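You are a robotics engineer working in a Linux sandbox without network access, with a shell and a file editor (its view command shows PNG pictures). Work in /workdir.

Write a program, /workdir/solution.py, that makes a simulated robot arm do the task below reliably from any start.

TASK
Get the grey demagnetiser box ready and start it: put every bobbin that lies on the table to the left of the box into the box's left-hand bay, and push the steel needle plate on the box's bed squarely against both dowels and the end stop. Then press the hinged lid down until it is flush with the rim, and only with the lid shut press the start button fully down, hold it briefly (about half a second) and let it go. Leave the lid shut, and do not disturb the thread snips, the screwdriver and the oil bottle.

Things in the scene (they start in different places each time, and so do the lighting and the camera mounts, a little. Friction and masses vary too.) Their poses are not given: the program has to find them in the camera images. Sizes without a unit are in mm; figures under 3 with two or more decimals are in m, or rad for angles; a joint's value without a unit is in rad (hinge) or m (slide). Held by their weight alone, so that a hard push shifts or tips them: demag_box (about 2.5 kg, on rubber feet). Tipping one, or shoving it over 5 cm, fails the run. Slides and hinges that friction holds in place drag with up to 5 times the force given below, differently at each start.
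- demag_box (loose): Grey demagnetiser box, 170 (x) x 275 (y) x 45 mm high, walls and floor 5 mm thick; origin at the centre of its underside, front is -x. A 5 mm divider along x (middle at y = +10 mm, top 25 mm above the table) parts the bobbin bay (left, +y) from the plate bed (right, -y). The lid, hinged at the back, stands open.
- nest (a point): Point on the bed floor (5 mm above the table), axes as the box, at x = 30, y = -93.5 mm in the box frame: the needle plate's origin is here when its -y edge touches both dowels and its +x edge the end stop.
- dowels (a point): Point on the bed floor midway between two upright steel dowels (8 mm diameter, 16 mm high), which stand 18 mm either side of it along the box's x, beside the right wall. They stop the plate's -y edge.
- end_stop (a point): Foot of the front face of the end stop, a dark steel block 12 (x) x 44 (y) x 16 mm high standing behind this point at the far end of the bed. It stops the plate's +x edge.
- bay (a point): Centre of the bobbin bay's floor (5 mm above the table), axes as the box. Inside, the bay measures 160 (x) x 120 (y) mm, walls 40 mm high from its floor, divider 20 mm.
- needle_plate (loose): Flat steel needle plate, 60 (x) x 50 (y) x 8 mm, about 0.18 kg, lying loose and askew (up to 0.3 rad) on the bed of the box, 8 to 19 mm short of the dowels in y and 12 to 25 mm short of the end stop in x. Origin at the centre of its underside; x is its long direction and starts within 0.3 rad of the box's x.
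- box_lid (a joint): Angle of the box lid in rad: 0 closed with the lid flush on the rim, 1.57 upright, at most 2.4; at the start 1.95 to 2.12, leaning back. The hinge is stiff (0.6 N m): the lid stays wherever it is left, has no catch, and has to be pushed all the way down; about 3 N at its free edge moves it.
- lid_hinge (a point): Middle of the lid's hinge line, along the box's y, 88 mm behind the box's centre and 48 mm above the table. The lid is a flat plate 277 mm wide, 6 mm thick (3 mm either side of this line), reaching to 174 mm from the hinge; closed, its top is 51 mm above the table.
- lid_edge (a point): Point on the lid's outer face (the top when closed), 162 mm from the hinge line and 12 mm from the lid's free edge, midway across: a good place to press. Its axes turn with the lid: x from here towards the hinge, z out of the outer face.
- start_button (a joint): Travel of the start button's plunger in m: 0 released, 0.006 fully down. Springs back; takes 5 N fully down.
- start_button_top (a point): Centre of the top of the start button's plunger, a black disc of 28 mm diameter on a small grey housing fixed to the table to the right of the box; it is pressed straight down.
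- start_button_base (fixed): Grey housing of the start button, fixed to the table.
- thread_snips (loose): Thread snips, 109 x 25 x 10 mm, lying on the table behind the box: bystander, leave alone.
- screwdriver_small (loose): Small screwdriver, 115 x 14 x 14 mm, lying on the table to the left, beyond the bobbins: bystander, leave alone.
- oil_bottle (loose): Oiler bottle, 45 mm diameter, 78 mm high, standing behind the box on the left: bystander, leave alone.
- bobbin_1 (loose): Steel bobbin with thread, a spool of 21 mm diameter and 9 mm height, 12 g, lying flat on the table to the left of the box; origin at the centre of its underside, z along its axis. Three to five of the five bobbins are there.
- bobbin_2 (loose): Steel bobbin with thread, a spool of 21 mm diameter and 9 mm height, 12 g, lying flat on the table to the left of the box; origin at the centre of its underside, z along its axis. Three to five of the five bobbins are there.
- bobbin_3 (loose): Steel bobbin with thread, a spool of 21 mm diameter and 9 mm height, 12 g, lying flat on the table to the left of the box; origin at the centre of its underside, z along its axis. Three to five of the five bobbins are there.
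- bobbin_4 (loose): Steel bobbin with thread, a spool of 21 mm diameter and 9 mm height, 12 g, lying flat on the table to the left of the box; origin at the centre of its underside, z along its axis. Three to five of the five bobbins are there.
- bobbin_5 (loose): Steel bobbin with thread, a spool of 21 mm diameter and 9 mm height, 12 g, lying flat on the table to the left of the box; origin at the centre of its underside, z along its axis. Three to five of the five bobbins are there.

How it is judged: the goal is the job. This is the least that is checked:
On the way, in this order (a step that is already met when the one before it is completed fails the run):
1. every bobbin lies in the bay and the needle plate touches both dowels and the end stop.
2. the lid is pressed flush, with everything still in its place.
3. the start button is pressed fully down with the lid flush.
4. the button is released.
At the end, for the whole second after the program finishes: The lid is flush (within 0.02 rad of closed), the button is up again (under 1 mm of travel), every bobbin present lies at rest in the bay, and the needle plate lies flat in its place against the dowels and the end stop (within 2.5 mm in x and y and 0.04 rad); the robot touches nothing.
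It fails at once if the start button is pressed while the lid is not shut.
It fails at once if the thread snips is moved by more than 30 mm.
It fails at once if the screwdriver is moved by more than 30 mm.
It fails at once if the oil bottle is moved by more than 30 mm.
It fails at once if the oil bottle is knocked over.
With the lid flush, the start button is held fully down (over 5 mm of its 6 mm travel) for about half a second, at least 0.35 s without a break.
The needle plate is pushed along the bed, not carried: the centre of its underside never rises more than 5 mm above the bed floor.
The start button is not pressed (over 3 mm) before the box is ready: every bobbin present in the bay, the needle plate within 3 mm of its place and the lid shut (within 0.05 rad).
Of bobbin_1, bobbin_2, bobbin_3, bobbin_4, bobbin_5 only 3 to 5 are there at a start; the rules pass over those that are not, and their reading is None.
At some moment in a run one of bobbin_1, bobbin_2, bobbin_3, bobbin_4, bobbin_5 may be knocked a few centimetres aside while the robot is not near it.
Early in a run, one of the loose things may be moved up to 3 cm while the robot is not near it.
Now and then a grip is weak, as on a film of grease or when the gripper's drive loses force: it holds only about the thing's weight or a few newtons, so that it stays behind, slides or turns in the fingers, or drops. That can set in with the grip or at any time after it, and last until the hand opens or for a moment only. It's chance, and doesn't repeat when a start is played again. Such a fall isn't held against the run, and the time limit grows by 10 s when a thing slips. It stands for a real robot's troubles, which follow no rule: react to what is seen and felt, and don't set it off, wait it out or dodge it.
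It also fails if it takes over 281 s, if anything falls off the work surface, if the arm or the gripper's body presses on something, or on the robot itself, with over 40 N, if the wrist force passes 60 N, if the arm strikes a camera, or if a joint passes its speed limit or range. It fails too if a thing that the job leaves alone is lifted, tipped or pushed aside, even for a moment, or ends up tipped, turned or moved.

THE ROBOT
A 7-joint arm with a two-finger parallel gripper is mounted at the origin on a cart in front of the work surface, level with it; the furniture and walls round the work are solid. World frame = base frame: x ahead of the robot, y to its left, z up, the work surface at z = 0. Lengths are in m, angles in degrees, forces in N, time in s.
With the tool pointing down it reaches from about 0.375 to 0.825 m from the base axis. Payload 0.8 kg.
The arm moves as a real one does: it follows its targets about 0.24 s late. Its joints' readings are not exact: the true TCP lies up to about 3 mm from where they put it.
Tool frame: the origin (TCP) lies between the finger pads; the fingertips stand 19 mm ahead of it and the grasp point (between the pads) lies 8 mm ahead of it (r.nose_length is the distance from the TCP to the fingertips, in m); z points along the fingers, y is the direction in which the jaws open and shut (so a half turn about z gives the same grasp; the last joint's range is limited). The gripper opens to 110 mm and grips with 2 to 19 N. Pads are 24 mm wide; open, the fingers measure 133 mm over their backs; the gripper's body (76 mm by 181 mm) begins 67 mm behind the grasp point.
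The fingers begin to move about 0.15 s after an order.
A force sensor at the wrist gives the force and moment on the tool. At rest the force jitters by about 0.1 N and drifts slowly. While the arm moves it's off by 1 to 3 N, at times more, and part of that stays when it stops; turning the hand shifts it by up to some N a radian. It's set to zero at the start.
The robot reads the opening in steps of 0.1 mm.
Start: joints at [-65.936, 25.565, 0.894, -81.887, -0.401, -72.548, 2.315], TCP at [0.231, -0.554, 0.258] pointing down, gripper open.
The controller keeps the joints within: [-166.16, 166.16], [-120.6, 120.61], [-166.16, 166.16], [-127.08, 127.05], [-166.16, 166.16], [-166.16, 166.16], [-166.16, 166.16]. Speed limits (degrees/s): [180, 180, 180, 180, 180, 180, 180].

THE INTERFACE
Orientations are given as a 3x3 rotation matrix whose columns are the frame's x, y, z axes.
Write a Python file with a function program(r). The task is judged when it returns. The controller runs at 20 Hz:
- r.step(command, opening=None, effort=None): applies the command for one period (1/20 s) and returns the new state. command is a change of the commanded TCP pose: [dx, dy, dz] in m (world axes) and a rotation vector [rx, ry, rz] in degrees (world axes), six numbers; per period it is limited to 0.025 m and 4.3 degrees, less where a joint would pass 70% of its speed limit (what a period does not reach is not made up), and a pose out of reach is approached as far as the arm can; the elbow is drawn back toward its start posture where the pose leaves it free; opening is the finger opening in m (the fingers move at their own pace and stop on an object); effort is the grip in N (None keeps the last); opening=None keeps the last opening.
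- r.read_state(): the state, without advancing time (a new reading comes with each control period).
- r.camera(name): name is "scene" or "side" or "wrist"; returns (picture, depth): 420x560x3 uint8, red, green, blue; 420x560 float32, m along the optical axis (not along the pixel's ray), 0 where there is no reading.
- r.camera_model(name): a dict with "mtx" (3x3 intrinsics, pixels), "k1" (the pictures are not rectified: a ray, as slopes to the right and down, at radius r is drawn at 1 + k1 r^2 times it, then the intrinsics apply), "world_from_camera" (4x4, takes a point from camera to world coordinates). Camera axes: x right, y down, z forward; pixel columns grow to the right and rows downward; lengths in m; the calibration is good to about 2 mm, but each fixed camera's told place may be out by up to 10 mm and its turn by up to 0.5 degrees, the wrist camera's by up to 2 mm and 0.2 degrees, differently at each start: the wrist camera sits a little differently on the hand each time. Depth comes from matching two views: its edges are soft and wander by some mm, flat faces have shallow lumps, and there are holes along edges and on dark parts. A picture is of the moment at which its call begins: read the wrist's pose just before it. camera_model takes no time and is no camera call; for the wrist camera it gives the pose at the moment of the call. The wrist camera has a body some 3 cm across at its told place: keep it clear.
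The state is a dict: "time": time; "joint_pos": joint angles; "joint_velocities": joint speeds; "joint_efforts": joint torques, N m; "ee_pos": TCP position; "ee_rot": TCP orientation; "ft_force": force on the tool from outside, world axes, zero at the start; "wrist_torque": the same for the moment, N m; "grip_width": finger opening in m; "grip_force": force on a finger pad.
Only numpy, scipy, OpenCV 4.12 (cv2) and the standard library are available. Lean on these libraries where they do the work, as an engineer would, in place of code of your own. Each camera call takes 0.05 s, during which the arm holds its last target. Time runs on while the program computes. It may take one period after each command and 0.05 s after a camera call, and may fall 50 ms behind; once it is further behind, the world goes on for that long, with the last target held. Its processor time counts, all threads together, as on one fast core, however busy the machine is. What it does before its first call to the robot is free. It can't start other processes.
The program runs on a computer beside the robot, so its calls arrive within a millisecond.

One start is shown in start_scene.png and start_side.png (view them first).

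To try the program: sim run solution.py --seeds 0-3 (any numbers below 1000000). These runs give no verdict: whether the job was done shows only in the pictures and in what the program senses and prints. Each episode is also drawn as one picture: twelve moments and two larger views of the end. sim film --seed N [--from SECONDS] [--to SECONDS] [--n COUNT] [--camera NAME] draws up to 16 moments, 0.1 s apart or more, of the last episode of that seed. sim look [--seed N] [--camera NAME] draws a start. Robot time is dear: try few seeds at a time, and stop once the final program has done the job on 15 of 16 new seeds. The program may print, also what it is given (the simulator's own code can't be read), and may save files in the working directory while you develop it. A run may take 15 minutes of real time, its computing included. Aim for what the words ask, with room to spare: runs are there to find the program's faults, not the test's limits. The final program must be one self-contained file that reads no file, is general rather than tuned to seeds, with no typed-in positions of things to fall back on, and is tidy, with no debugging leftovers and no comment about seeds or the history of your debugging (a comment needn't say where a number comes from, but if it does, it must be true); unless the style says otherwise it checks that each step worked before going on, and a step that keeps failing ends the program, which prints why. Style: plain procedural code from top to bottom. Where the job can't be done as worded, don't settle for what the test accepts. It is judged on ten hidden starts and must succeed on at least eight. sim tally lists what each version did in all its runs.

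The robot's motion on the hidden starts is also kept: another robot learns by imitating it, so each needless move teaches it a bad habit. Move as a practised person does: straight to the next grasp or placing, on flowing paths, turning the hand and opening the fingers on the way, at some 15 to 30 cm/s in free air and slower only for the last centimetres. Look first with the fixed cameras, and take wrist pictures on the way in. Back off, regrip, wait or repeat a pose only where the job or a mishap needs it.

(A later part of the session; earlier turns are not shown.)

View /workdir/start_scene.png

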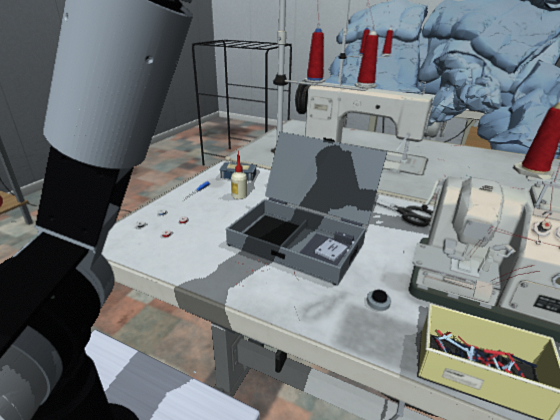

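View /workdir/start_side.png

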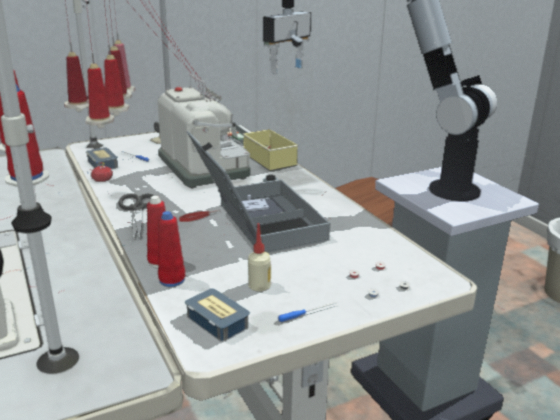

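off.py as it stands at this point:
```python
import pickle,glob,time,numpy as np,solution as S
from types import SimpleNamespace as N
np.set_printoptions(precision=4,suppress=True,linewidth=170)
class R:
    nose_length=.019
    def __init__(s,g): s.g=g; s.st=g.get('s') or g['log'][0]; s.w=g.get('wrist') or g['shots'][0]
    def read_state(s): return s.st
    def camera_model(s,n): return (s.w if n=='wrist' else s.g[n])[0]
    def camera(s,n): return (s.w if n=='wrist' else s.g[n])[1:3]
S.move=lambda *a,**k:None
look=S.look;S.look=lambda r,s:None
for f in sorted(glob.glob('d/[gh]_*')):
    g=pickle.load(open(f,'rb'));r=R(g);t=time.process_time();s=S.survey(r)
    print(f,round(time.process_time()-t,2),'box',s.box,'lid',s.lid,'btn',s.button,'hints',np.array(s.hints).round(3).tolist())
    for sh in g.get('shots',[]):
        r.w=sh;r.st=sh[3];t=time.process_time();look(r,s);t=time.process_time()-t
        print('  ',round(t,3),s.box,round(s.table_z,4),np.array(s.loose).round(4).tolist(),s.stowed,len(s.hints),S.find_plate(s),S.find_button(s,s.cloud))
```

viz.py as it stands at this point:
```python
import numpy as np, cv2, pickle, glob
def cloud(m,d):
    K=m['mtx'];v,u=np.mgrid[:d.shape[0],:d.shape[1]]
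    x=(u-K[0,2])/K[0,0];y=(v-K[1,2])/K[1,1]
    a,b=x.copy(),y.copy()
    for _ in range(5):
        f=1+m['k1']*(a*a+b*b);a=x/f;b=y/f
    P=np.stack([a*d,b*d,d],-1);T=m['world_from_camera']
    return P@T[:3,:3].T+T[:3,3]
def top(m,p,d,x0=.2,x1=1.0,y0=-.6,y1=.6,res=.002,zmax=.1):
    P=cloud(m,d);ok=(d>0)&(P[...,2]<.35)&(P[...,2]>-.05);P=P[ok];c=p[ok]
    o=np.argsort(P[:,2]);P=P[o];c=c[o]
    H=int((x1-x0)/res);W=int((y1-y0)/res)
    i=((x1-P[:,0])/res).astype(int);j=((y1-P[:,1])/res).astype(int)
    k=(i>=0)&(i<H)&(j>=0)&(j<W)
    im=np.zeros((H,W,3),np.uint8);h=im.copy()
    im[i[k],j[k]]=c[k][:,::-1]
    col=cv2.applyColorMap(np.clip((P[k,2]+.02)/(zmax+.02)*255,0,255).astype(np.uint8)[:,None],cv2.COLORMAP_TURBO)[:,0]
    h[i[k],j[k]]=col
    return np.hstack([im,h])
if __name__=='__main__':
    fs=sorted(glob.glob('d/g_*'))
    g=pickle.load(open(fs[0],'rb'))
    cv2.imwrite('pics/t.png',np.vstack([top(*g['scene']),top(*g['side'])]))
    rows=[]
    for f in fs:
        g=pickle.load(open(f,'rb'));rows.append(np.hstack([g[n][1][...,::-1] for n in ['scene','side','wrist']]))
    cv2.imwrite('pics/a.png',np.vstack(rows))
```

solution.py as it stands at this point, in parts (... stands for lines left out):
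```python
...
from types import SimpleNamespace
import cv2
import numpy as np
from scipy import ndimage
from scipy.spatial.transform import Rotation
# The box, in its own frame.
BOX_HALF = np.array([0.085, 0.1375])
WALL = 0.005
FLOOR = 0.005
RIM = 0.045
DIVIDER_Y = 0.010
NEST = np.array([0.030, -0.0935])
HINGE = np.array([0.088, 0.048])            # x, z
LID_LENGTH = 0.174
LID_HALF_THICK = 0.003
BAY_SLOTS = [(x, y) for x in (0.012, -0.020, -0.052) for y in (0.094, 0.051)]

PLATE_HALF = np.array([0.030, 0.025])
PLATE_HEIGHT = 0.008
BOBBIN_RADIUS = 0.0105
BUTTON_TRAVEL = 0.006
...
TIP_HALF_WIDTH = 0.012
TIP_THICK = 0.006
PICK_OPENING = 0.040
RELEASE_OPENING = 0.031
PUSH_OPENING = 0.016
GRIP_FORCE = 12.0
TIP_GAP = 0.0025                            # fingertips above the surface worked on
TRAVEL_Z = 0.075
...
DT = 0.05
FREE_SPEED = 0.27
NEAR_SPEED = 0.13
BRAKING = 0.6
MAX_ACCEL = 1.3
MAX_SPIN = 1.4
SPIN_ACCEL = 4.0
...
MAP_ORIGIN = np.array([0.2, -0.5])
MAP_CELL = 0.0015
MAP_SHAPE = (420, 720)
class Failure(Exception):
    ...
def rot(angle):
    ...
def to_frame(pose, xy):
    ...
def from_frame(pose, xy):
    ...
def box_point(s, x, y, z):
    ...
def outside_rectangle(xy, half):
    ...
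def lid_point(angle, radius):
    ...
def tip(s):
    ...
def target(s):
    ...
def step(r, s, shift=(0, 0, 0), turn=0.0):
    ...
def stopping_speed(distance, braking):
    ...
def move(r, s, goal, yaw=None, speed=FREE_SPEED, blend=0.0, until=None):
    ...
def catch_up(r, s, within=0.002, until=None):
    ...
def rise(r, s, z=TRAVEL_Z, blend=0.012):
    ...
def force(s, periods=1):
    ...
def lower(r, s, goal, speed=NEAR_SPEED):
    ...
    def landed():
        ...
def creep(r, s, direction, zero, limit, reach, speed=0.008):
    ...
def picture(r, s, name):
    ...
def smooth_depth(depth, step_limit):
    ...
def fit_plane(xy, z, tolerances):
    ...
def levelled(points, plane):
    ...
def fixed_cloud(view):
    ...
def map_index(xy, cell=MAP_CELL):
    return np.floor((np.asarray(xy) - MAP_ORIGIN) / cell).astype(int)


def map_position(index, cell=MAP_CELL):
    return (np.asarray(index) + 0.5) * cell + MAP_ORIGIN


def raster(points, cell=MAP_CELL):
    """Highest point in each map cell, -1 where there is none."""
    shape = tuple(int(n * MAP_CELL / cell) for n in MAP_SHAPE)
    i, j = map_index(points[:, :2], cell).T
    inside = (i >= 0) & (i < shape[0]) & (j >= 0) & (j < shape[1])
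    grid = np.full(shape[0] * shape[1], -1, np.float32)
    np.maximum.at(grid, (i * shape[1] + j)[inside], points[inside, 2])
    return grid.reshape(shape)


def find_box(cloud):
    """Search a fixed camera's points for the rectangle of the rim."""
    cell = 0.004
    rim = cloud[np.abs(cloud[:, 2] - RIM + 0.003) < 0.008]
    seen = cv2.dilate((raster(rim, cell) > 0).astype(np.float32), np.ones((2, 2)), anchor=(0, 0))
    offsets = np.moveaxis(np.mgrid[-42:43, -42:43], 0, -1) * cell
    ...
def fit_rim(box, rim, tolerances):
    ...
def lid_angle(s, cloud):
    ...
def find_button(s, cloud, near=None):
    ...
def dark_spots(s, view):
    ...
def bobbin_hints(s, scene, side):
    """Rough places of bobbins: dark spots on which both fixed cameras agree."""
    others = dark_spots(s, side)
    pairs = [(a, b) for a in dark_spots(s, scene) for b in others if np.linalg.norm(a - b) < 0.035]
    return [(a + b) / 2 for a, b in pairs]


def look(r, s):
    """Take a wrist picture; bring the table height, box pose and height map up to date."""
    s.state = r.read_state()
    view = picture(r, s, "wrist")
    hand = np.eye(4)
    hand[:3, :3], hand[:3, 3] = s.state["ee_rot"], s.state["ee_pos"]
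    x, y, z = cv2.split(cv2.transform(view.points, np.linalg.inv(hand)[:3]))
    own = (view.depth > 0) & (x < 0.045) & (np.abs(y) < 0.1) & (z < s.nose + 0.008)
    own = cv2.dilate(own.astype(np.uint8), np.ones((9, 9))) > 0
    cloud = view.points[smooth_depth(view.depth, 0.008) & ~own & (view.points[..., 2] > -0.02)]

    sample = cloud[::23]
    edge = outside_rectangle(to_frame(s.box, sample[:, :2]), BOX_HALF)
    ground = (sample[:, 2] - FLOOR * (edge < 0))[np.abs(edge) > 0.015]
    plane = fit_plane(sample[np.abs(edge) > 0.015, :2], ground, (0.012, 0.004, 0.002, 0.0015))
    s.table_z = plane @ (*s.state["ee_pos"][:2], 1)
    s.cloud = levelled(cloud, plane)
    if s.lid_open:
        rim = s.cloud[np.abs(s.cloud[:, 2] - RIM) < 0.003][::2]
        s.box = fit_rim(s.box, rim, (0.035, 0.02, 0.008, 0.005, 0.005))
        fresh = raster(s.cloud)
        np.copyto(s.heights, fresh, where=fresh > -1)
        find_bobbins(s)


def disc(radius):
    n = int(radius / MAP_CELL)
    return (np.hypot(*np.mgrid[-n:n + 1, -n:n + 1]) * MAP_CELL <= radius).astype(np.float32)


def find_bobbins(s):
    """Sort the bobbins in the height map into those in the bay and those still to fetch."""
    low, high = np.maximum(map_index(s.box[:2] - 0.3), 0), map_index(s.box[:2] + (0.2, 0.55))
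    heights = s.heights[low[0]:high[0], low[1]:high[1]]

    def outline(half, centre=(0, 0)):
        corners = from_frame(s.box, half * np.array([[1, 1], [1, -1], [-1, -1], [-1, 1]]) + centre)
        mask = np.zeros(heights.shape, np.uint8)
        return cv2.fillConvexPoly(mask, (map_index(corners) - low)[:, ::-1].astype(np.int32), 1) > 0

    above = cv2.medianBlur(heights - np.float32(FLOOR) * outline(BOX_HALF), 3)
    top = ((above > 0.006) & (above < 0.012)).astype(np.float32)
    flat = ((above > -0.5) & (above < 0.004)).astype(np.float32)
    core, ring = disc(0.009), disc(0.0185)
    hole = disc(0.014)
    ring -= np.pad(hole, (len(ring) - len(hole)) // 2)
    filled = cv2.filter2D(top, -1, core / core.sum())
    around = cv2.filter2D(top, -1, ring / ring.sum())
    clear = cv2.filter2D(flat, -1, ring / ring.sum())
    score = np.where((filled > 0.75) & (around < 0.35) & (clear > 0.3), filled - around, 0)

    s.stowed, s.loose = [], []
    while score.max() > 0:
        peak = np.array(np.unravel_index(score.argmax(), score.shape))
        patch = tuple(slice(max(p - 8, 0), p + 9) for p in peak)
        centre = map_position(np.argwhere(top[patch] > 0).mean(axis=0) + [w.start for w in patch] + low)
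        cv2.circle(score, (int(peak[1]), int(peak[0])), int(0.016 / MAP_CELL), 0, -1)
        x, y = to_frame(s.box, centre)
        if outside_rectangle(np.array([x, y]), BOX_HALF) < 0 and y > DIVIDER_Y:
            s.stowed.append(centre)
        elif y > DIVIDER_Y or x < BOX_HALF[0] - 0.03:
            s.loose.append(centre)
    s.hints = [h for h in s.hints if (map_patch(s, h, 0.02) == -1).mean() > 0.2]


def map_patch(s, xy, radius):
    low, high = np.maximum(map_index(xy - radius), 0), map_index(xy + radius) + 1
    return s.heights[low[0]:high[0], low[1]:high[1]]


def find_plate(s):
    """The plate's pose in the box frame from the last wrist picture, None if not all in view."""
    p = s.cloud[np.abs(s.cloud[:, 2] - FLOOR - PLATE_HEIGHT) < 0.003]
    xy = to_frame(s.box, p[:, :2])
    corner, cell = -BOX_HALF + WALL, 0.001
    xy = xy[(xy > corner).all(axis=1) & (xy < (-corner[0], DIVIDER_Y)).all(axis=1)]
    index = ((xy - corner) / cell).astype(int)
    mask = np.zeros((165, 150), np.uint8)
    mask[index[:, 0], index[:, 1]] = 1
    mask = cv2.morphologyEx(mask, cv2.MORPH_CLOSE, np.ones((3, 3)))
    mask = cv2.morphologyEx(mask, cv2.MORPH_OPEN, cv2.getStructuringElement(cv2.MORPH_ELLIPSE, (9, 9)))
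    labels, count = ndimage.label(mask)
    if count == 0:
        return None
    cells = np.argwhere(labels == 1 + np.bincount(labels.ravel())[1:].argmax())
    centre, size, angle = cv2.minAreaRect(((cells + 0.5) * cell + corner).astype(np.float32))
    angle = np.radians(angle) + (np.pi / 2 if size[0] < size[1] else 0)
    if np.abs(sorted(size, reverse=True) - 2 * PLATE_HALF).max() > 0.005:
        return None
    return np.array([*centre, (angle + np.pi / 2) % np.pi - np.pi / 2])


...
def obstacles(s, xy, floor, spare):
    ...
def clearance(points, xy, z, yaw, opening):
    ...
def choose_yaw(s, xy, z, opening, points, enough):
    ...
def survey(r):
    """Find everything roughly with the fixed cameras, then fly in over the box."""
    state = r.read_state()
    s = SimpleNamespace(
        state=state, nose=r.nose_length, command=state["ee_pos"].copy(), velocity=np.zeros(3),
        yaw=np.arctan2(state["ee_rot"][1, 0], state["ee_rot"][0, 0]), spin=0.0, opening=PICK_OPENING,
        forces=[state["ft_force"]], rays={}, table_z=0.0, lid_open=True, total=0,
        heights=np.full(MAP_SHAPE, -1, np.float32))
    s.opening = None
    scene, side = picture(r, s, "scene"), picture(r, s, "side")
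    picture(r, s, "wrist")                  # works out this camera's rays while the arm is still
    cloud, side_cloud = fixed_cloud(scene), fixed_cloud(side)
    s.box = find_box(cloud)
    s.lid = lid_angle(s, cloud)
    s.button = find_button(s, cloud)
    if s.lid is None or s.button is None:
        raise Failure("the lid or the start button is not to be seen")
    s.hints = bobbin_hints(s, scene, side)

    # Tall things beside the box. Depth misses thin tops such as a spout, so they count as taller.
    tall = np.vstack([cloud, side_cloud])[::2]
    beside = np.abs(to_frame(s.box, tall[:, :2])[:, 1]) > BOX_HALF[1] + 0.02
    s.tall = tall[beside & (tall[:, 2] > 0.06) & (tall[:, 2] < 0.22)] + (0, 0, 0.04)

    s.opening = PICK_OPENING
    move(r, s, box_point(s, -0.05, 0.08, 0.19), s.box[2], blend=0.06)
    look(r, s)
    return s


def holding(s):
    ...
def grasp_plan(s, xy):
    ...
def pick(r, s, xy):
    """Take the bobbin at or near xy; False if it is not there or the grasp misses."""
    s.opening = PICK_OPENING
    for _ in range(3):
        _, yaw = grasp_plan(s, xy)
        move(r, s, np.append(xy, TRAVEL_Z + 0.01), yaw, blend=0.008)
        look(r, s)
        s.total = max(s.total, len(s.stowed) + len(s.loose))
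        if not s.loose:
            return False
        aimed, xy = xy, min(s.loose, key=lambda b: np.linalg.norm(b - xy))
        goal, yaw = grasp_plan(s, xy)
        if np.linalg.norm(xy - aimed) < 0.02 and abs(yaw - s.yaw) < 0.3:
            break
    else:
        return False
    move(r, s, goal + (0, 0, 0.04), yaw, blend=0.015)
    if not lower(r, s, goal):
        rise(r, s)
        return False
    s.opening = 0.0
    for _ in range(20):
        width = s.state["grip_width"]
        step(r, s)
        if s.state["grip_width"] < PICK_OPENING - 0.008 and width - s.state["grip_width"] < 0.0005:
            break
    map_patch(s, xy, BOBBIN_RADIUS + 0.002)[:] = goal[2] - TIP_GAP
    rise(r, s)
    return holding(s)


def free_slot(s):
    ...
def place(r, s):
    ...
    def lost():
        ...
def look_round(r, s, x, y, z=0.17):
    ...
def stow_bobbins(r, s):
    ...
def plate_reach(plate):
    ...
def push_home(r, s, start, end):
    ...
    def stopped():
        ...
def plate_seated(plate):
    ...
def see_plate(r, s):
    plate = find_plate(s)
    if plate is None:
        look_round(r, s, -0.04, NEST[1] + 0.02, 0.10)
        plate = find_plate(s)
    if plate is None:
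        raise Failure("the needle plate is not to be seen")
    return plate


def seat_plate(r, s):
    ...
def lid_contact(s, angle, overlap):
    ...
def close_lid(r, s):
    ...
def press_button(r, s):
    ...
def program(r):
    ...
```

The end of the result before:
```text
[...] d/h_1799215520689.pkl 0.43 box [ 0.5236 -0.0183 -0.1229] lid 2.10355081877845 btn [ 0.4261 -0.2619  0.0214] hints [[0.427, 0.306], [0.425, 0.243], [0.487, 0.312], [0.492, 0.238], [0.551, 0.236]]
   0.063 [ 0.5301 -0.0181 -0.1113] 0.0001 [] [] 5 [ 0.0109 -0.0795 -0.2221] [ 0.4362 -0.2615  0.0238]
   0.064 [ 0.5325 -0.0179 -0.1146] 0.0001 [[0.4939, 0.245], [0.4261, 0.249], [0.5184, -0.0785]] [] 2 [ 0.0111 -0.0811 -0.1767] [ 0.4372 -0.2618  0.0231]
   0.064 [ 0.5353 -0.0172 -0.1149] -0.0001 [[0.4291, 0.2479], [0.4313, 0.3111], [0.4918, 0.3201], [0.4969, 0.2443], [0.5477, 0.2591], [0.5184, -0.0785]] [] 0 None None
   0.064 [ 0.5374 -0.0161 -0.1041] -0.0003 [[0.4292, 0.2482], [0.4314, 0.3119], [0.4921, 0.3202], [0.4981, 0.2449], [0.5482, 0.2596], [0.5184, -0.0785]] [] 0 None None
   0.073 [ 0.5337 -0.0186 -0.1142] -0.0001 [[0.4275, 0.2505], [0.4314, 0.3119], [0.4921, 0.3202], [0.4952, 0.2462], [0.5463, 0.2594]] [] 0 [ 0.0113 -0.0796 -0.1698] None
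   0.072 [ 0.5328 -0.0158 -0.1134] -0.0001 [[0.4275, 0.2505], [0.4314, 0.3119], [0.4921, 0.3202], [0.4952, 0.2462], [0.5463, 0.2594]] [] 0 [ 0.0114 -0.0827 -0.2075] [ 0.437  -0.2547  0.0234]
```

```bash
cd /workdir; cat > off2.py <<'E'
exec(open('off.py').read().split('for f in')[0])
import cv2,cProfile
rows=[]
for f in sorted(glob.glob('d/h_*')):
    g=pickle.load(open(f,'rb'));r=R(g);s=S.survey(r);row=[]
    for k in (0,1,4,5):
        sh=g['shots'][k];r.w=sh;r.st=sh[3];look(r,s)
        xy=S.to_frame(s.box,s.cloud[:,:2]);i=((.095-xy[:,0])*2500).astype(int);j=((.02-xy[:,1])*2500).astype(int)
        ok=(i>=0)&(i<475)&(j>=0)&(j<420);im=np.zeros((475,420),np.float32);np.maximum.at(im,(i[ok],j[ok]),s.cloud[ok,2]);im=cv2.dilate(im,np.ones((2,2)))
        c=cv2.applyColorMap(np.clip(im/.05*255,0,255).astype(np.uint8),cv2.COLORMAP_TURBO)
        P=lambda x,y:(int((.02-y)*2500),int((.095-x)*2500))
        cv2.rectangle(c,P(.085,.1375),P(-.085,-.1375),(255,255,255));cv2.rectangle(c,P(.08,.0075),P(-.08,-.1325),(255,255,255));cv2.rectangle(c,P(.06,-.0715),P(.072,-.1155),(255,255,255))
        for x in(.012,.048):cv2.circle(c,P(x,-.1225),10,(255,255,255))
        row.append(c)
    rows.append(np.hstack(row))
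cv2.imwrite('pics/a.png',np.vstack(rows))
cProfile.run('for _ in range(10):look(r,s)',sort='tottime',filename='p.prof')
import pstats;pstats.Stats('p.prof').sort_stats('tottime').print_stats(12)
E
python3 off2.py
```

View /workdir/pics/a.png

```text
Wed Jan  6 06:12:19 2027    p.prof

         10583 function calls in 0.807 seconds

   Ordered by: internal time
   List reduced from 158 to 12 due to restriction <12>

   ncalls  tottime  percall  cumtime  percall filename:lineno(function)
       30    0.359    0.012    0.359    0.012 {filter2D}
       10    0.130    0.013    0.806    0.081 /workdir/solution.py:349(look)
       80    0.054    0.001    0.058    0.001 /workdir/solution.py:230(map_index)
       10    0.041    0.004    0.110    0.011 /workdir/solution.py:238(raster)
       10    0.024    0.002    0.413    0.041 /workdir/solution.py:379(find_bobbins)
       10    0.023    0.002    0.029    0.003 /workdir/solution.py:184(picture)
       10    0.017    0.002    0.035    0.003 /workdir/solution.py:267(fit_rim)
       90    0.011    0.000    0.014    0.000 /workdir/solution.py:67(to_frame)
       10    0.011    0.001    0.034    0.003 /workdir/solution.py:205(fit_plane)
       10    0.011    0.001    0.011    0.001 {method 'at' of 'numpy.ufunc' objects}
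       20    0.010    0.001    0.010    0.001 {transform}
```

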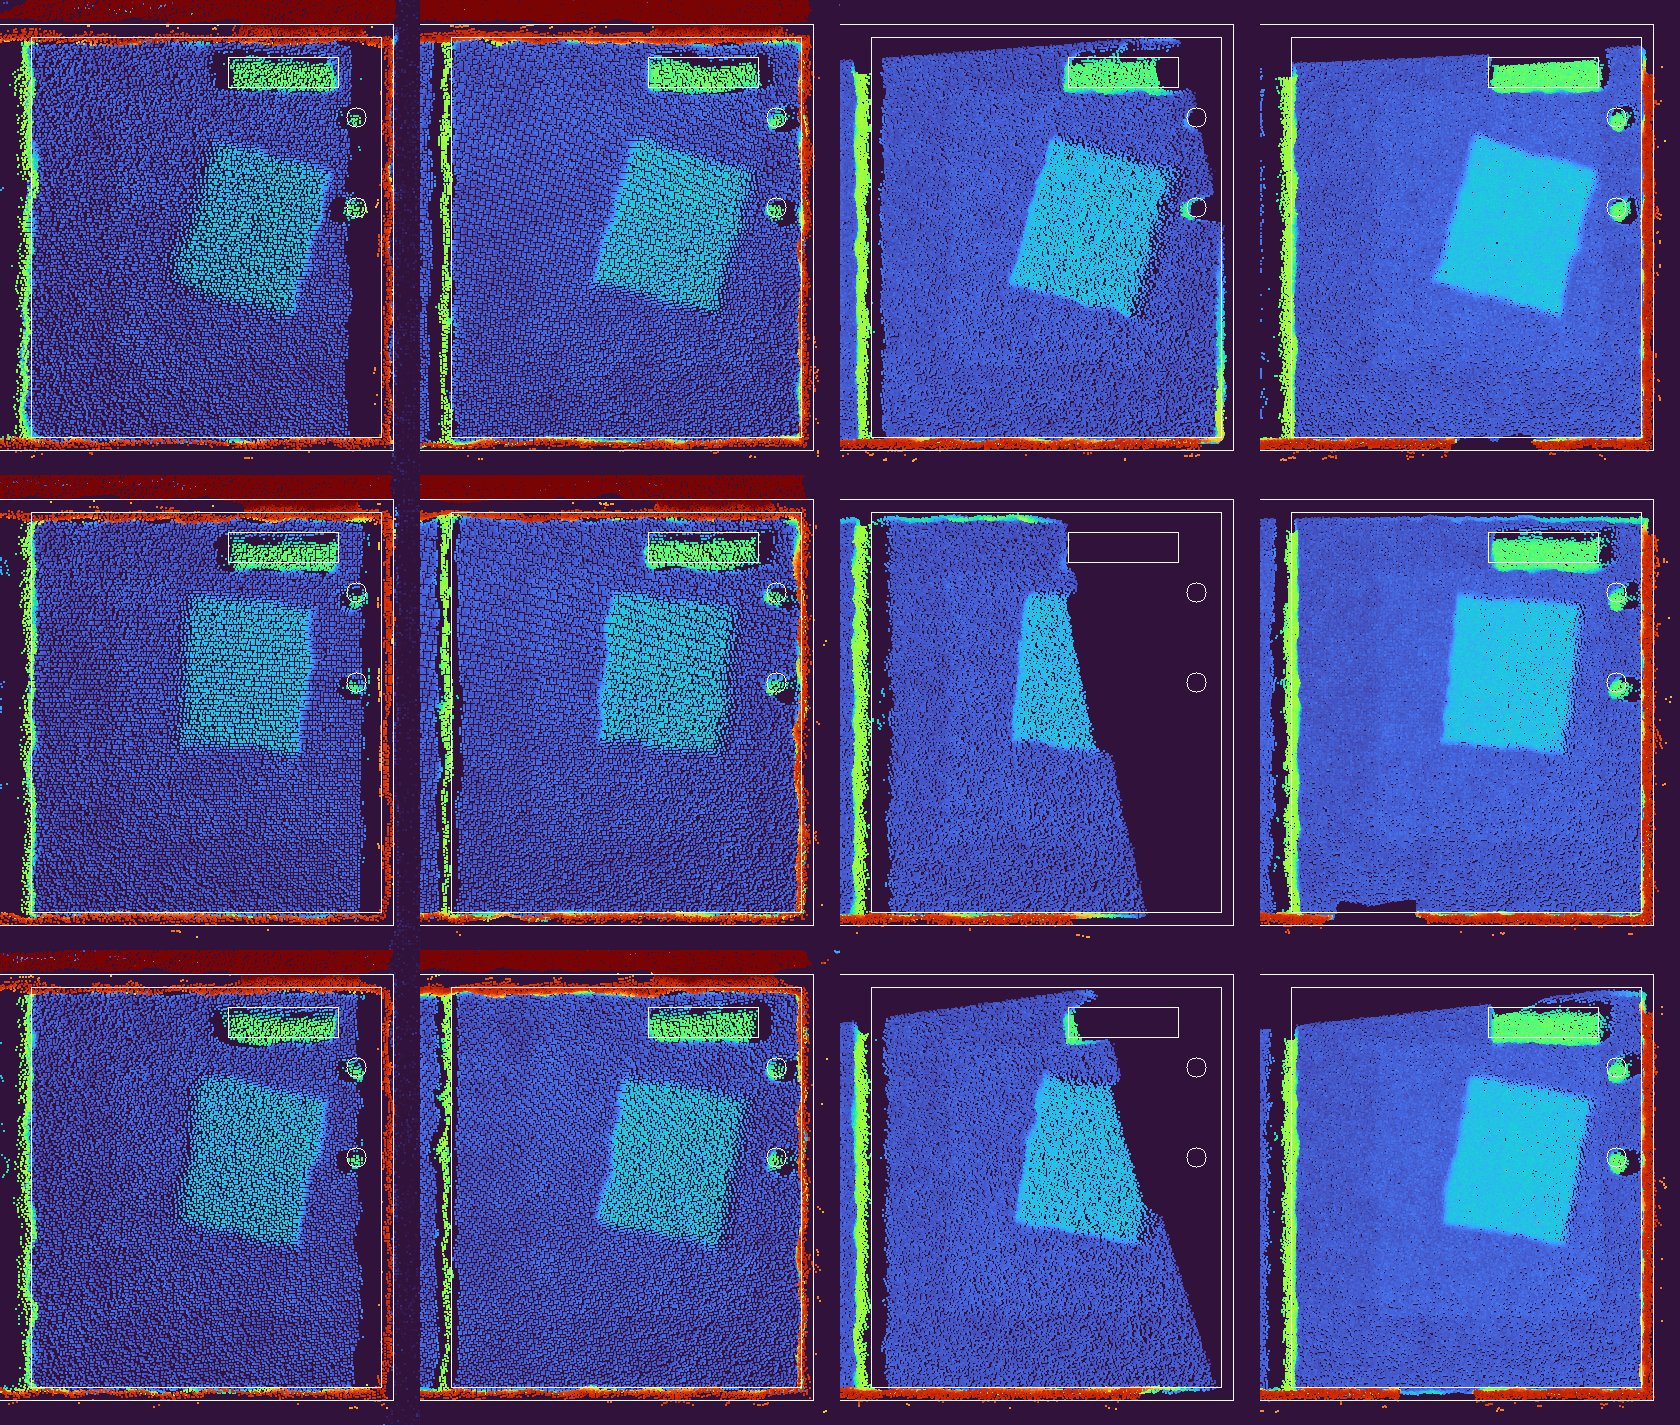

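```bash
cd /workdir; cat > ed.py <<'E'
import re
t=open('solution.py').read()
def sub(a,b):
    global t
    assert t.count(a)==1,(t.count(a),a); t=t.replace(a,b)
def func(name,new):
    global t
    m=re.search(r'^def %s\(.*?(?=\n\n\n|\Z)'%name,t,re.S|re.M); assert m,name
    t=t[:m.start()]+new.strip('\n')+t[m.end():]
def save(): open('solution.py','w').write(t.rstrip('\n')+'\n')
E
cat > e1.py <<'E'
exec(open('ed.py').read())
func('raster','''
def raster(points, cell=MAP_CELL):
    """Highest point in each map cell, -1 where there is none."""
    rows, columns = (int(n * MAP_CELL / cell) for n in MAP_SHAPE)
    i, j = (np.clip((points[:, k] - float(MAP_ORIGIN[k])) / cell, 0, n - 1).astype(np.int32)
            for k, n in enumerate((rows, columns)))
    grid = np.full((rows, columns), -1, np.float32)
    np.maximum.at(grid.ravel(), i * columns + j, points[:, 2])
    grid[[0, -1]] = grid[:, [0, -1]] = -1   # what lies off the map has piled up on its border
    return grid
''')
sub('''    cloud = view.points[smooth_depth(view.depth, 0.008) & ~own & (view.points[..., 2] > -0.02)]
''','''    usable = smooth_depth(view.depth, 0.008) & ~own & (view.points[..., 2] > -0.02)
    cloud = np.compress(usable.ravel(), view.points.reshape(-1, 3), axis=0)
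''')
sub("sample = cloud[::23]","sample = cloud[::47]")
func('disc','''
def ring_mean(image, cell, inner, outer):
    """Mean of the image over a ring round each cell."""
    n = int(outer / cell)
    radius = np.hypot(*np.mgrid[-n:n + 1, -n:n + 1]) * cell
    kernel = ((radius >= inner) & (radius <= outer)).astype(np.float32)
    return cv2.filter2D(image, -1, kernel / kernel.sum())
''')
func('find_bobbins','''
def find_bobbins(s):
    """Sort the bobbins in the height map into those in the bay and those still to fetch."""
    low = np.maximum(map_index(s.box[:2] - (0.24, 0.18)), 0)
    heights = s.heights[low[0]:low[0] + 280, low[1]:low[1] + 480]
    corners = from_frame(s.box, BOX_HALF * np.array([[1, 1], [1, -1], [-1, -1], [-1, 1]]))
    ground = cv2.fillConvexPoly(np.zeros_like(heights), (map_index(corners) - low)[:, ::-1].astype(np.int32), FLOOR)
    above = cv2.medianBlur(heights - ground, 3)
    top = ((above > 0.006) & (above < 0.012)).astype(np.float32)
    bare = ((above > -0.5) & (above < 0.004)).astype(np.float32)

    cell = 2 * MAP_CELL
    coarse_top, coarse_bare = (cv2.resize(m, None, fx=0.5, fy=0.5, interpolation=cv2.INTER_AREA) for m in (top, bare))
    filled = ring_mean(coarse_top, cell, 0.0, 0.0088)
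    around = ring_mean(coarse_top, cell, 0.014, 0.0185)
    clear = ring_mean(coarse_bare, cell, 0.014, 0.0185)
    score = np.where((filled > 0.7) & (around < 0.35) & (clear > 0.3), filled - around, 0)

    s.stowed, s.loose = [], []
    while score.max() > 0:
        peak = np.unravel_index(score.argmax(), score.shape)
        cv2.circle(score, (int(peak[1]), int(peak[0])), int(0.016 / cell), 0, -1)
        patch = tuple(slice(max(2 * p - 7, 0), 2 * p + 9) for p in peak)
        centre = map_position(np.argwhere(top[patch] > 0).mean(axis=0) + [w.start for w in patch] + low)
        local = to_frame(s.box, centre)
        if outside_rectangle(local, BOX_HALF) > 0:
            if local[1] > BOX_HALF[1] or local[0] < 0:
                s.loose.append(centre)
        elif local[1] > DIVIDER_Y:
            s.stowed.append(centre)
        elif around[peak] < 0.1 and clear[peak] > 0.55:     # on the bed, and not a corner of the plate
            s.loose.append(centre)
    s.hints = [h for h in s.hints if (map_patch(s, h, 0.015) == -1).mean() > 0.5]
''')
func('find_plate','''
def flat_top(s, z, centre, half, least):
    """Box-frame cells of the largest flat top at height z, inside a rectangle of that frame
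    and at least least mm wide, in the last wrist picture."""
    cell = 0.001
    xy = to_frame(s.box, s.cloud[np.abs(s.cloud[:, 2] - z) < 0.0035, :2]) - centre
    index = ((xy[outside_rectangle(xy, half) < 0] + half) / cell).astype(int) + 3
    mask = np.zeros((2 * np.asarray(half) / cell).astype(int) + 7, np.uint8)
    mask[tuple(index.T)] = 1
    mask = cv2.morphologyEx(mask, cv2.MORPH_CLOSE, np.ones((3, 3)))
    mask = cv2.morphologyEx(mask, cv2.MORPH_OPEN, np.ones((least, least)))
    labels, count = ndimage.label(ndimage.binary_fill_holes(mask))
    if count == 0:
        return np.empty((0, 2))
    return (np.argwhere(labels == 1 + np.bincount(labels.ravel())[1:].argmax()) - 2.5) * cell - half + centre


def find_plate(s):
    """The plate's pose in the box frame from the last wrist picture, None if it or the end stop is
    partly hidden. The box frame is first trued up on the end stop, a closer mark than the rim."""
    stop = flat_top(s, STOP_TOP, STOP_CENTRE, (0.013, 0.03), 5)
    if len(stop) < 350 or np.ptp(stop[:, 1]) < 0.039:
        return None
    s.box[:2] = from_frame(s.box, stop.mean(axis=0) - STOP_CENTRE)
    cells = flat_top(s, FLOOR + PLATE_HEIGHT, (0.0, -0.0625), (0.08, 0.07), 5)
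    if not 0.85 < len(cells) * 1e-6 / (4 * PLATE_HALF.prod()) < 1.15:
        return None
    centre = cells.mean(axis=0)
    fourth_moment = (((cells - centre) @ (1, 1j)) ** 4).sum()       # points against a rectangle's axes
    return np.append(centre, np.angle(-fourth_moment) / 4)
''')
sub("HINGE = np","STOP_CENTRE = np.array([0.066, -0.0935])\nSTOP_TOP = 0.021\nHINGE = np")
sub("    return [(a + b) / 2 for a, b in pairs]","""    hints = [(a + b) / 2 for a, b in pairs]
    return [h for h in hints if to_frame(s.box, h)[0] < 0.12
            and not (np.linalg.norm(s.tall[:, :2] - h, axis=1) < 0.02).any()]""")
sub("    s.hints = bobbin_hints(s, scene, side)\n","")
sub("+ (0, 0, 0.04)\n\n","+ (0, 0, 0.04)\n    s.hints = bobbin_hints(s, scene, side)\n\n")
sub("opening=PICK_OPENING,\n","opening=None,\n");sub("    s.opening = None\n","")
save()
E
python3 e1.py; python3 off.py | cut -c1-260
cat > mk.py <<'E'
# builds dbg.py = solution + logging
import sys
t=open('solution.py').read()
t+='''
import pickle as _p,time as _t
np.set_printoptions(precision=4,suppress=True,linewidth=200)
_L=[];_S=[];_ph=['']
def _w(n):
    f=globals()[n]
    def g(*a,**k):
        s=next((x for x in a if isinstance(x,SimpleNamespace)),None)
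        old=_ph[0];_ph[0]=n
        t0=s.state['time'] if s else 0
        o=f(*a,**k);_ph[0]=old
        if n in VERB: print('%.2f-%.2f'%(t0,s.state['time']),n,o,'tip',tip(s),'w %.4f'%s.state['grip_width'],'n',len(s.loose),len(s.stowed),s.total,len(s.hints),'box',s.box)
        return o
    globals()[n]=g
VERB=['pick','place','push_home','find_plate','close_lid','press_button','look_round','creep']
for _n in VERB+['lower']:_w(_n)
_step=step
def step(r,s,*a,**k):
    _step(r,s,*a,**k);_L.append(dict(s.state,cmd=target(s),tip=tip(s),ph=_ph[0],box=getattr(s,'box',np.zeros(3)).copy()))
_pic=picture
def picture(r,s,n):
    v=_pic(r,s,n);_S.append((v.model,v.colour,v.depth,s.state,n));return v
_prog=program
def program(r):
    try:_prog(r)
    finally:
        _p.dump({'log':_L,'shots':_S},open('d/r_%d.pkl'%int(_t.time()*1000),'wb'))
'''
if len(sys.argv)>1:t+=open(sys.argv[1]).read()
open('dbg.py','w').write(t)
E
python3 mk.py; sim run dbg.py --seeds 0-1
```

```text
d/g_1799215391392.pkl 0.48 box [ 0.5012 -0.0432  0.0285] lid 2.080692392368226 btn [ 0.4213 -0.2736  0.0239] hints [[0.429, 0.327], [0.495, 0.322], [0.498, 0.242], [0.596, 0.308]]
d/g_1799215391698.pkl 0.47 box [ 0.5019 -0.0363 -0.1198] lid 1.9967293300221787 btn [ 0.4306 -0.2673  0.0198] hints [[0.434, 0.319], [0.433, 0.244], [0.502, 0.322], [0.497, 0.252], [0.558, 0.241]]
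d/g_1799215391906.pkl 0.41 box [0.5234 0.025  0.1366] lid 2.0508672863983244 btn [ 0.427  -0.2685  0.0229] hints [[0.435, 0.243], [0.429, 0.317], [0.495, 0.244], [0.572, 0.245]]
d/g_1799215391962.pkl 0.47 box [ 0.5183 -0.0488 -0.1514] lid 2.0587120458044446 btn [ 0.4414 -0.266   0.0234] hints [[0.426, 0.313], [0.419, 0.244], [0.492, 0.327], [0.489, 0.242], [0.495, 0.109], [0.562, 0.242]]
d/h_1799215520432.pkl 0.45 box [ 0.5273  0.0118 -0.0555] lid 1.963880085686013 btn [ 0.4502 -0.2654  0.0224] hints [[0.428, 0.322], [0.435, 0.249], [0.555, 0.246]]
   0.03 [ 0.5255  0.0125 -0.0534] -0.0009 [] [] 3 [ 0.0049 -0.0815 -0.2838] [ 0.4496 -0.2694  0.0238]
   0.203 [ 0.5267  0.0122 -0.0548] -0.0008 [[0.5517, 0.2473], [0.4302, 0.2488]] [] 1 [ 0.006  -0.0828 -0.2823] [ 0.4515 -0.2698  0.0237]
   0.155 [ 0.5306  0.0108 -0.0554] -0.0009 [[0.4326, 0.2475], [0.5545, 0.245]] [] 0 None None
   0.108 [ 0.5309  0.0116 -0.0572] -0.0007 [[0.4327, 0.2475], [0.5552, 0.2448]] [] 0 None None
   0.031 [ 0.5294  0.0102 -0.0569] -0.0005 [[0.4315, 0.2489], [0.5535, 0.2471]] [] 0 None None
   0.031 [ 0.5266  0.011  -0.0541] -0.0005 [[0.4315, 0.2492], [0.5535, 0.2471]] [] 0 [ 0.0066 -0.0805 -0.2764] None
d/h_1799215520510.pkl 0.62 box [ 0.5205 -0.0305 -0.0302] lid 2.0661995744840076 btn [ 0.4242 -0.2832  0.0204] hints [[0.434, 0.255], [0.494, 0.319], [0.561, 0.251]]
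   0.027 [ 0.5129 -0.0354 -0.0258] 0.005 [] [] 3 [ 0.0191 -0.0774 -0.0866] [ 0.4247 -0.2872  0.023 ]
   0.112 [ 0.5159 -0.0331 -0.0305] 0.0048 [[0.5562, 0.2431], [0.4294, 0.2453]] [] 1 [ 0.0185 -0.0805 -0.1147] [ 0.4245 -0.2814  0.0229]
   0.095 [ 0.5216 -0.0342 -0.0278] 0.0045 [[0.4919, 0.3104], [0.5579, 0.2431], [0.4324, 0.2453]] [] 0 None None
   0.096 [ 0.5216 -0.0342 -0.0278] 0.0038 [[0.4932, 0.3118], [0.5597, 0.2438], [0.4323, 0.2453]] [] 0 None None
   0.13 [ 0.5199 -0.0359 -0.0258] 0.0041 [[0.5571, 0.2445], [0.4306, 0.2456], [0.4932, 0.3118]] [] 0 None None
   0.035 [ 0.5158 -0.0336 -0.026 ] 0.0042 [[0.4932, 0.3118], [0.4306, 0.2461], [0.5571, 0.2445]] [] 0 [ 0.0188 -0.0798 -0.0872] None
d/h_1799215520689.pkl 0.68 box [ 0.5236 -0.0183 -0.1229] lid 2.10355081877845 btn [ 0.4261 -0.2619  0.0214] hints [[0.427, 0.306], [0.425, 0.243], [0.487, 0.312], [0.492, 0.238], [0.551, 0.236]]
   0.028 [ 0.5276 -0.0153 -0.1117] 0.0001 [] [] 5 [ 0.0142 -0.0824 -0.2159] [ 0.4362 -0.2615  0.0238]
   0.225 [ 0.5306 -0.0175 -0.1145] 0.0001 [[0.4939, 0.245], [0.4261, 0.249]] [] 2 [ 0.0126 -0.0814 -0.1863] [ 0.4372 -0.2618  0.0231]
   0.12 [ 0.5354 -0.0172 -0.1138] -0.0001 [[0.4291, 0.2479], [0.4313, 0.3111], [0.4969, 0.2443], [0.5477, 0.2591], [0.4918, 0.3202]] [] 0 None None
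   0.097 [ 0.5372 -0.0161 -0.106 ] -0.0004 [[0.4295, 0.2483], [0.4921, 0.3202], [0.498, 0.2448], [0.5482, 0.2596], [0.4315, 0.3119]] [] 0 None None
   0.033 [ 0.5337 -0.0185 -0.1144] -0.0001 [[0.4921, 0.3202], [0.4951, 0.2462], [0.4275, 0.2505], [0.5462, 0.2591], [0.4315, 0.3119]] [] 0 None None
   0.031 [ 0.5306 -0.0169 -0.1136] -0.0001 [[0.4275, 0.2505], [0.4951, 0.2462], [0.4921, 0.3202], [0.5462, 0.2591], [0.4314, 0.3119]] [] 0 [ 0.0134 -0.0814 -0.1951] [ 0.437  -0.2547  0.0234]
seed 0: ran (56.35 s)
  peaks (forces smoothed over 0.04 s; joint_speed as a share of its limit): {'wrist_N': 42.05, 'joint_speed': 0.52}
  printed:
    2.40-7.55 pick True tip [0.488  0.2431 0.0294] w 0.0200 n 5 0 5 0 box [ 0.5226 -0.041  -0.1232]
    7.55-10.15 place True tip [0.5426 0.0475 0.0243] w 0.0310 n 4 0 5 0 box [ 0.5233 -0.0432 -0.1315]
    10.15-13.05 pick True tip [0.5571 0.2437 0.027 ] w 0.0198 n 4 1 5 0 box [ 0.5242 -0.0417 -0.1372]
    13.05-15.80 place True tip [0.5377 0.0041 0.0243] w 0.0310 n 3 1 5 0 box [ 0.524  -0.0445 -0.134 ]
    15.80-18.90 pick True tip [0.4156 0.2432 0.0287] w 0.0199 n 3 1 5 0 box [ 0.5239 -0.0411 -0.1333]
    18.90-21.90 place True tip [0.5103 0.0512 0.0246] w 0.0310 n 2 2 5 0 box [ 0.5223 -0.0439 -0.1358]
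    21.90-25.10 pick True tip [0.4197 0.3129 0.0273] w 0.0199 n 2 2 5 0 box [ 0.5228 -0.0408 -0.1515]
    25.10-28.05 place True tip [0.5045 0.0097 0.0246] w 0.0310 n 1 3 5 0 box [ 0.5227 -0.043  -0.1316]
    28.05-31.40 pick True tip [0.4864 0.3271 0.0272] w 0.0199 n 1 3 5 0 box [ 0.5227 -0.043  -0.1316]
    31.40-34.60 place True tip [0.478  0.0572 0.0246] w 0.0310 n 0 4 5 0 box [ 0.5223 -0.0439 -0.1336]
    35.00-35.00 find_plate None tip [0.4782 0.0296 0.08  ] w 0.0310 n 0 5 5 0 box [ 0.5218 -0.0438 -0.1362]
    35.00-35.75 look_round None tip [ 0.472  -0.1023  0.1015] w 0.0400 n 0 5 5 0 box [ 0.5208 -0.0406 -0.1323]
    35.75-35.75 find_plate [ 0.0165 -0.0763  0.1468] tip [ 0.472  -0.1023  0.1015] w 0.0400 n 0 5 5 0 box [ 0.5177 -0.0411 -0.1323]
    36.00-36.00 find_plate [ 0.0165 -0.0763  0.1438] tip [ 0.4726 -0.111   0.0986] w 0.0370 n 0 5 5 0 box [ 0.518  -0.0408 -0.133 ]
    37.80-38.80 creep True tip [ 0.4982 -0.1197  0.0081] w 0.0160 n 0 5 5 0 box [ 0.518  -0.0408 -0.133 ]
    37.05-38.95 push_home None tip [ 0.4983 -0.1198  0.0081] w 0.0160 n 0 5 5 0 box [ 0.518  -0.0408 -0.133 ]
    41.15-41.65 creep True tip [ 0.5396 -0.105   0.0082] w 0.0004 n 0 5 5 0 box [ 0.518  -0.0408 -0.133 ]
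    40.30-41.80 push_home None tip [ 0.5396 -0.1051  0.0081] w 0.0004 n 0 5 5 0 box [ 0.518  -0.0408 -0.133 ]
    42.55-42.55 find_plate [ 0.0296 -0.0936  0.0006] tip [ 0.5338 -0.0909  0.0932] w 0.0004 n 0 5 5 0 box [ 0.5184 -0.0425 -0.1298]
    48.55-50.05 creep False tip [ 0.4673 -0.035   0.0486] w 0.0004 n 0 5 5 0 box [ 0.5184 -0.0425 -0.1298]
    lid 0.007095674802256681
    42.55-50.35 close_lid None tip [ 0.4639 -0.0359  0.054 ] w 0.0004 n 0 5 5 0 box [ 0.5184 -0.0425 -0.1298]
    button [ 0.4414 -0.266   0.0234] [ 0.4465 -0.2633  0.0236] -1.1769995646334857
    52.65-53.75 creep True tip [ 0.4466 -0.2637  0.0141] w 0.0004 n 0 5 5 0 box [ 0.5184 -0.0425 -0.1298]
    50.35-55.05 press_button None tip [ 0.4455 -0.2635  0.0783] w 0.0004 n 0 5 5 0 box [ 0.5184 -0.0425 -0.1298]
seed 1: ran (47.05 s)
  peaks (forces smoothed over 0.04 s; joint_speed as a share of its limit): {'wrist_N': 46.51, 'joint_speed': 0.56}
  printed:
    2.60-5.55 pick True tip [0.4885 0.2427 0.0294] w 0.0203 n 4 0 4 0 box [0.5174 0.0271 0.1422]
    5.55-7.85 place True tip [0.5156 0.1203 0.025 ] w 0.0310 n 3 0 4 0 box [0.5212 0.027  0.1482]
    7.85-11.40 pick True tip [0.5663 0.2406 0.0292] w 0.0203 n 3 1 4 0 box [0.5214 0.0254 0.1361]
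    11.40-14.60 place True tip [0.5191 0.0777 0.0259] w 0.0310 n 2 1 4 0 box [0.5186 0.0268 0.1418]
    14.60-17.45 pick True tip [0.4234 0.2376 0.0272] w 0.0202 n 2 2 4 0 box [0.5178 0.0279 0.1474]
    17.45-19.80 place True tip [0.4793 0.1159 0.0247] w 0.0310 n 1 2 4 0 box [0.5172 0.0272 0.1412]
    19.80-22.95 pick True tip [0.4208 0.3132 0.0288] w 0.0203 n 1 2 4 0 box [0.5172 0.0272 0.1412]
    22.95-26.05 place True tip [0.4873 0.0733 0.0255] w 0.0310 n 0 3 4 0 box [0.5176 0.0266 0.1438]
    26.35-26.35 find_plate [ 0.0089 -0.0811 -0.0658] tip [0.4859 0.0644 0.0715] w 0.0310 n 0 4 4 0 box [0.5155 0.027  0.1451]
    26.85-26.85 find_plate [ 0.0087 -0.0804 -0.0362] tip [ 0.4807 -0.018   0.0929] w 0.0161 n 0 4 4 0 box [0.5149 0.0266 0.1441]
    28.80-29.65 creep True tip [ 0.5164 -0.0582  0.0082] w 0.0160 n 0 4 4 0 box [0.5149 0.0266 0.1441]
    27.95-29.80 push_home None tip [ 0.5165 -0.0582  0.0082] w 0.0160 n 0 4 4 0 box [0.5149 0.0266 0.1441]
    31.90-32.40 creep True tip [ 0.553  -0.0296  0.0081] w 0.0004 n 0 4 4 0 box [0.5149 0.0266 0.1441]
    31.15-32.55 push_home None tip [ 0.5531 -0.0296  0.0081] w 0.0004 n 0 4 4 0 box [0.5149 0.0266 0.1441]
    33.30-33.30 find_plate [ 0.0289 -0.0942  0.0118] tip [ 0.5448 -0.0173  0.0942] w 0.0004 n 0 4 4 0 box [0.5143 0.0268 0.1458]
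    39.30-40.65 creep True tip [0.4648 0.0197 0.0512] w 0.0004 n 0 4 4 0 box [0.5143 0.0268 0.1458]
    lid 0.01813553211895645
    33.30-40.95 close_lid None tip [0.4611 0.0185 0.0558] w 0.0004 n 0 4 4 0 box [0.5143 0.0268 0.1458]
    button [ 0.427  -0.2685  0.0229] [ 0.4207 -0.2639  0.0238] -1.1632204606326164
    43.45-44.40 creep True tip [ 0.421  -0.2644  0.017 ] w 0.0004 n 0 4 4 0 box [0.5143 0.0268 0.1458]
    40.95-45.75 press_button None tip [ 0.4196 -0.2643  0.0792] w 0.0004 n 0 4 4 0 box [0.5143 0.0268 0.1458]
seed 0 drawn, picture: /workdir/pics/film_9_0.png
seed 1 drawn, picture: /workdir/pics/film_9_1.png
2 run
```

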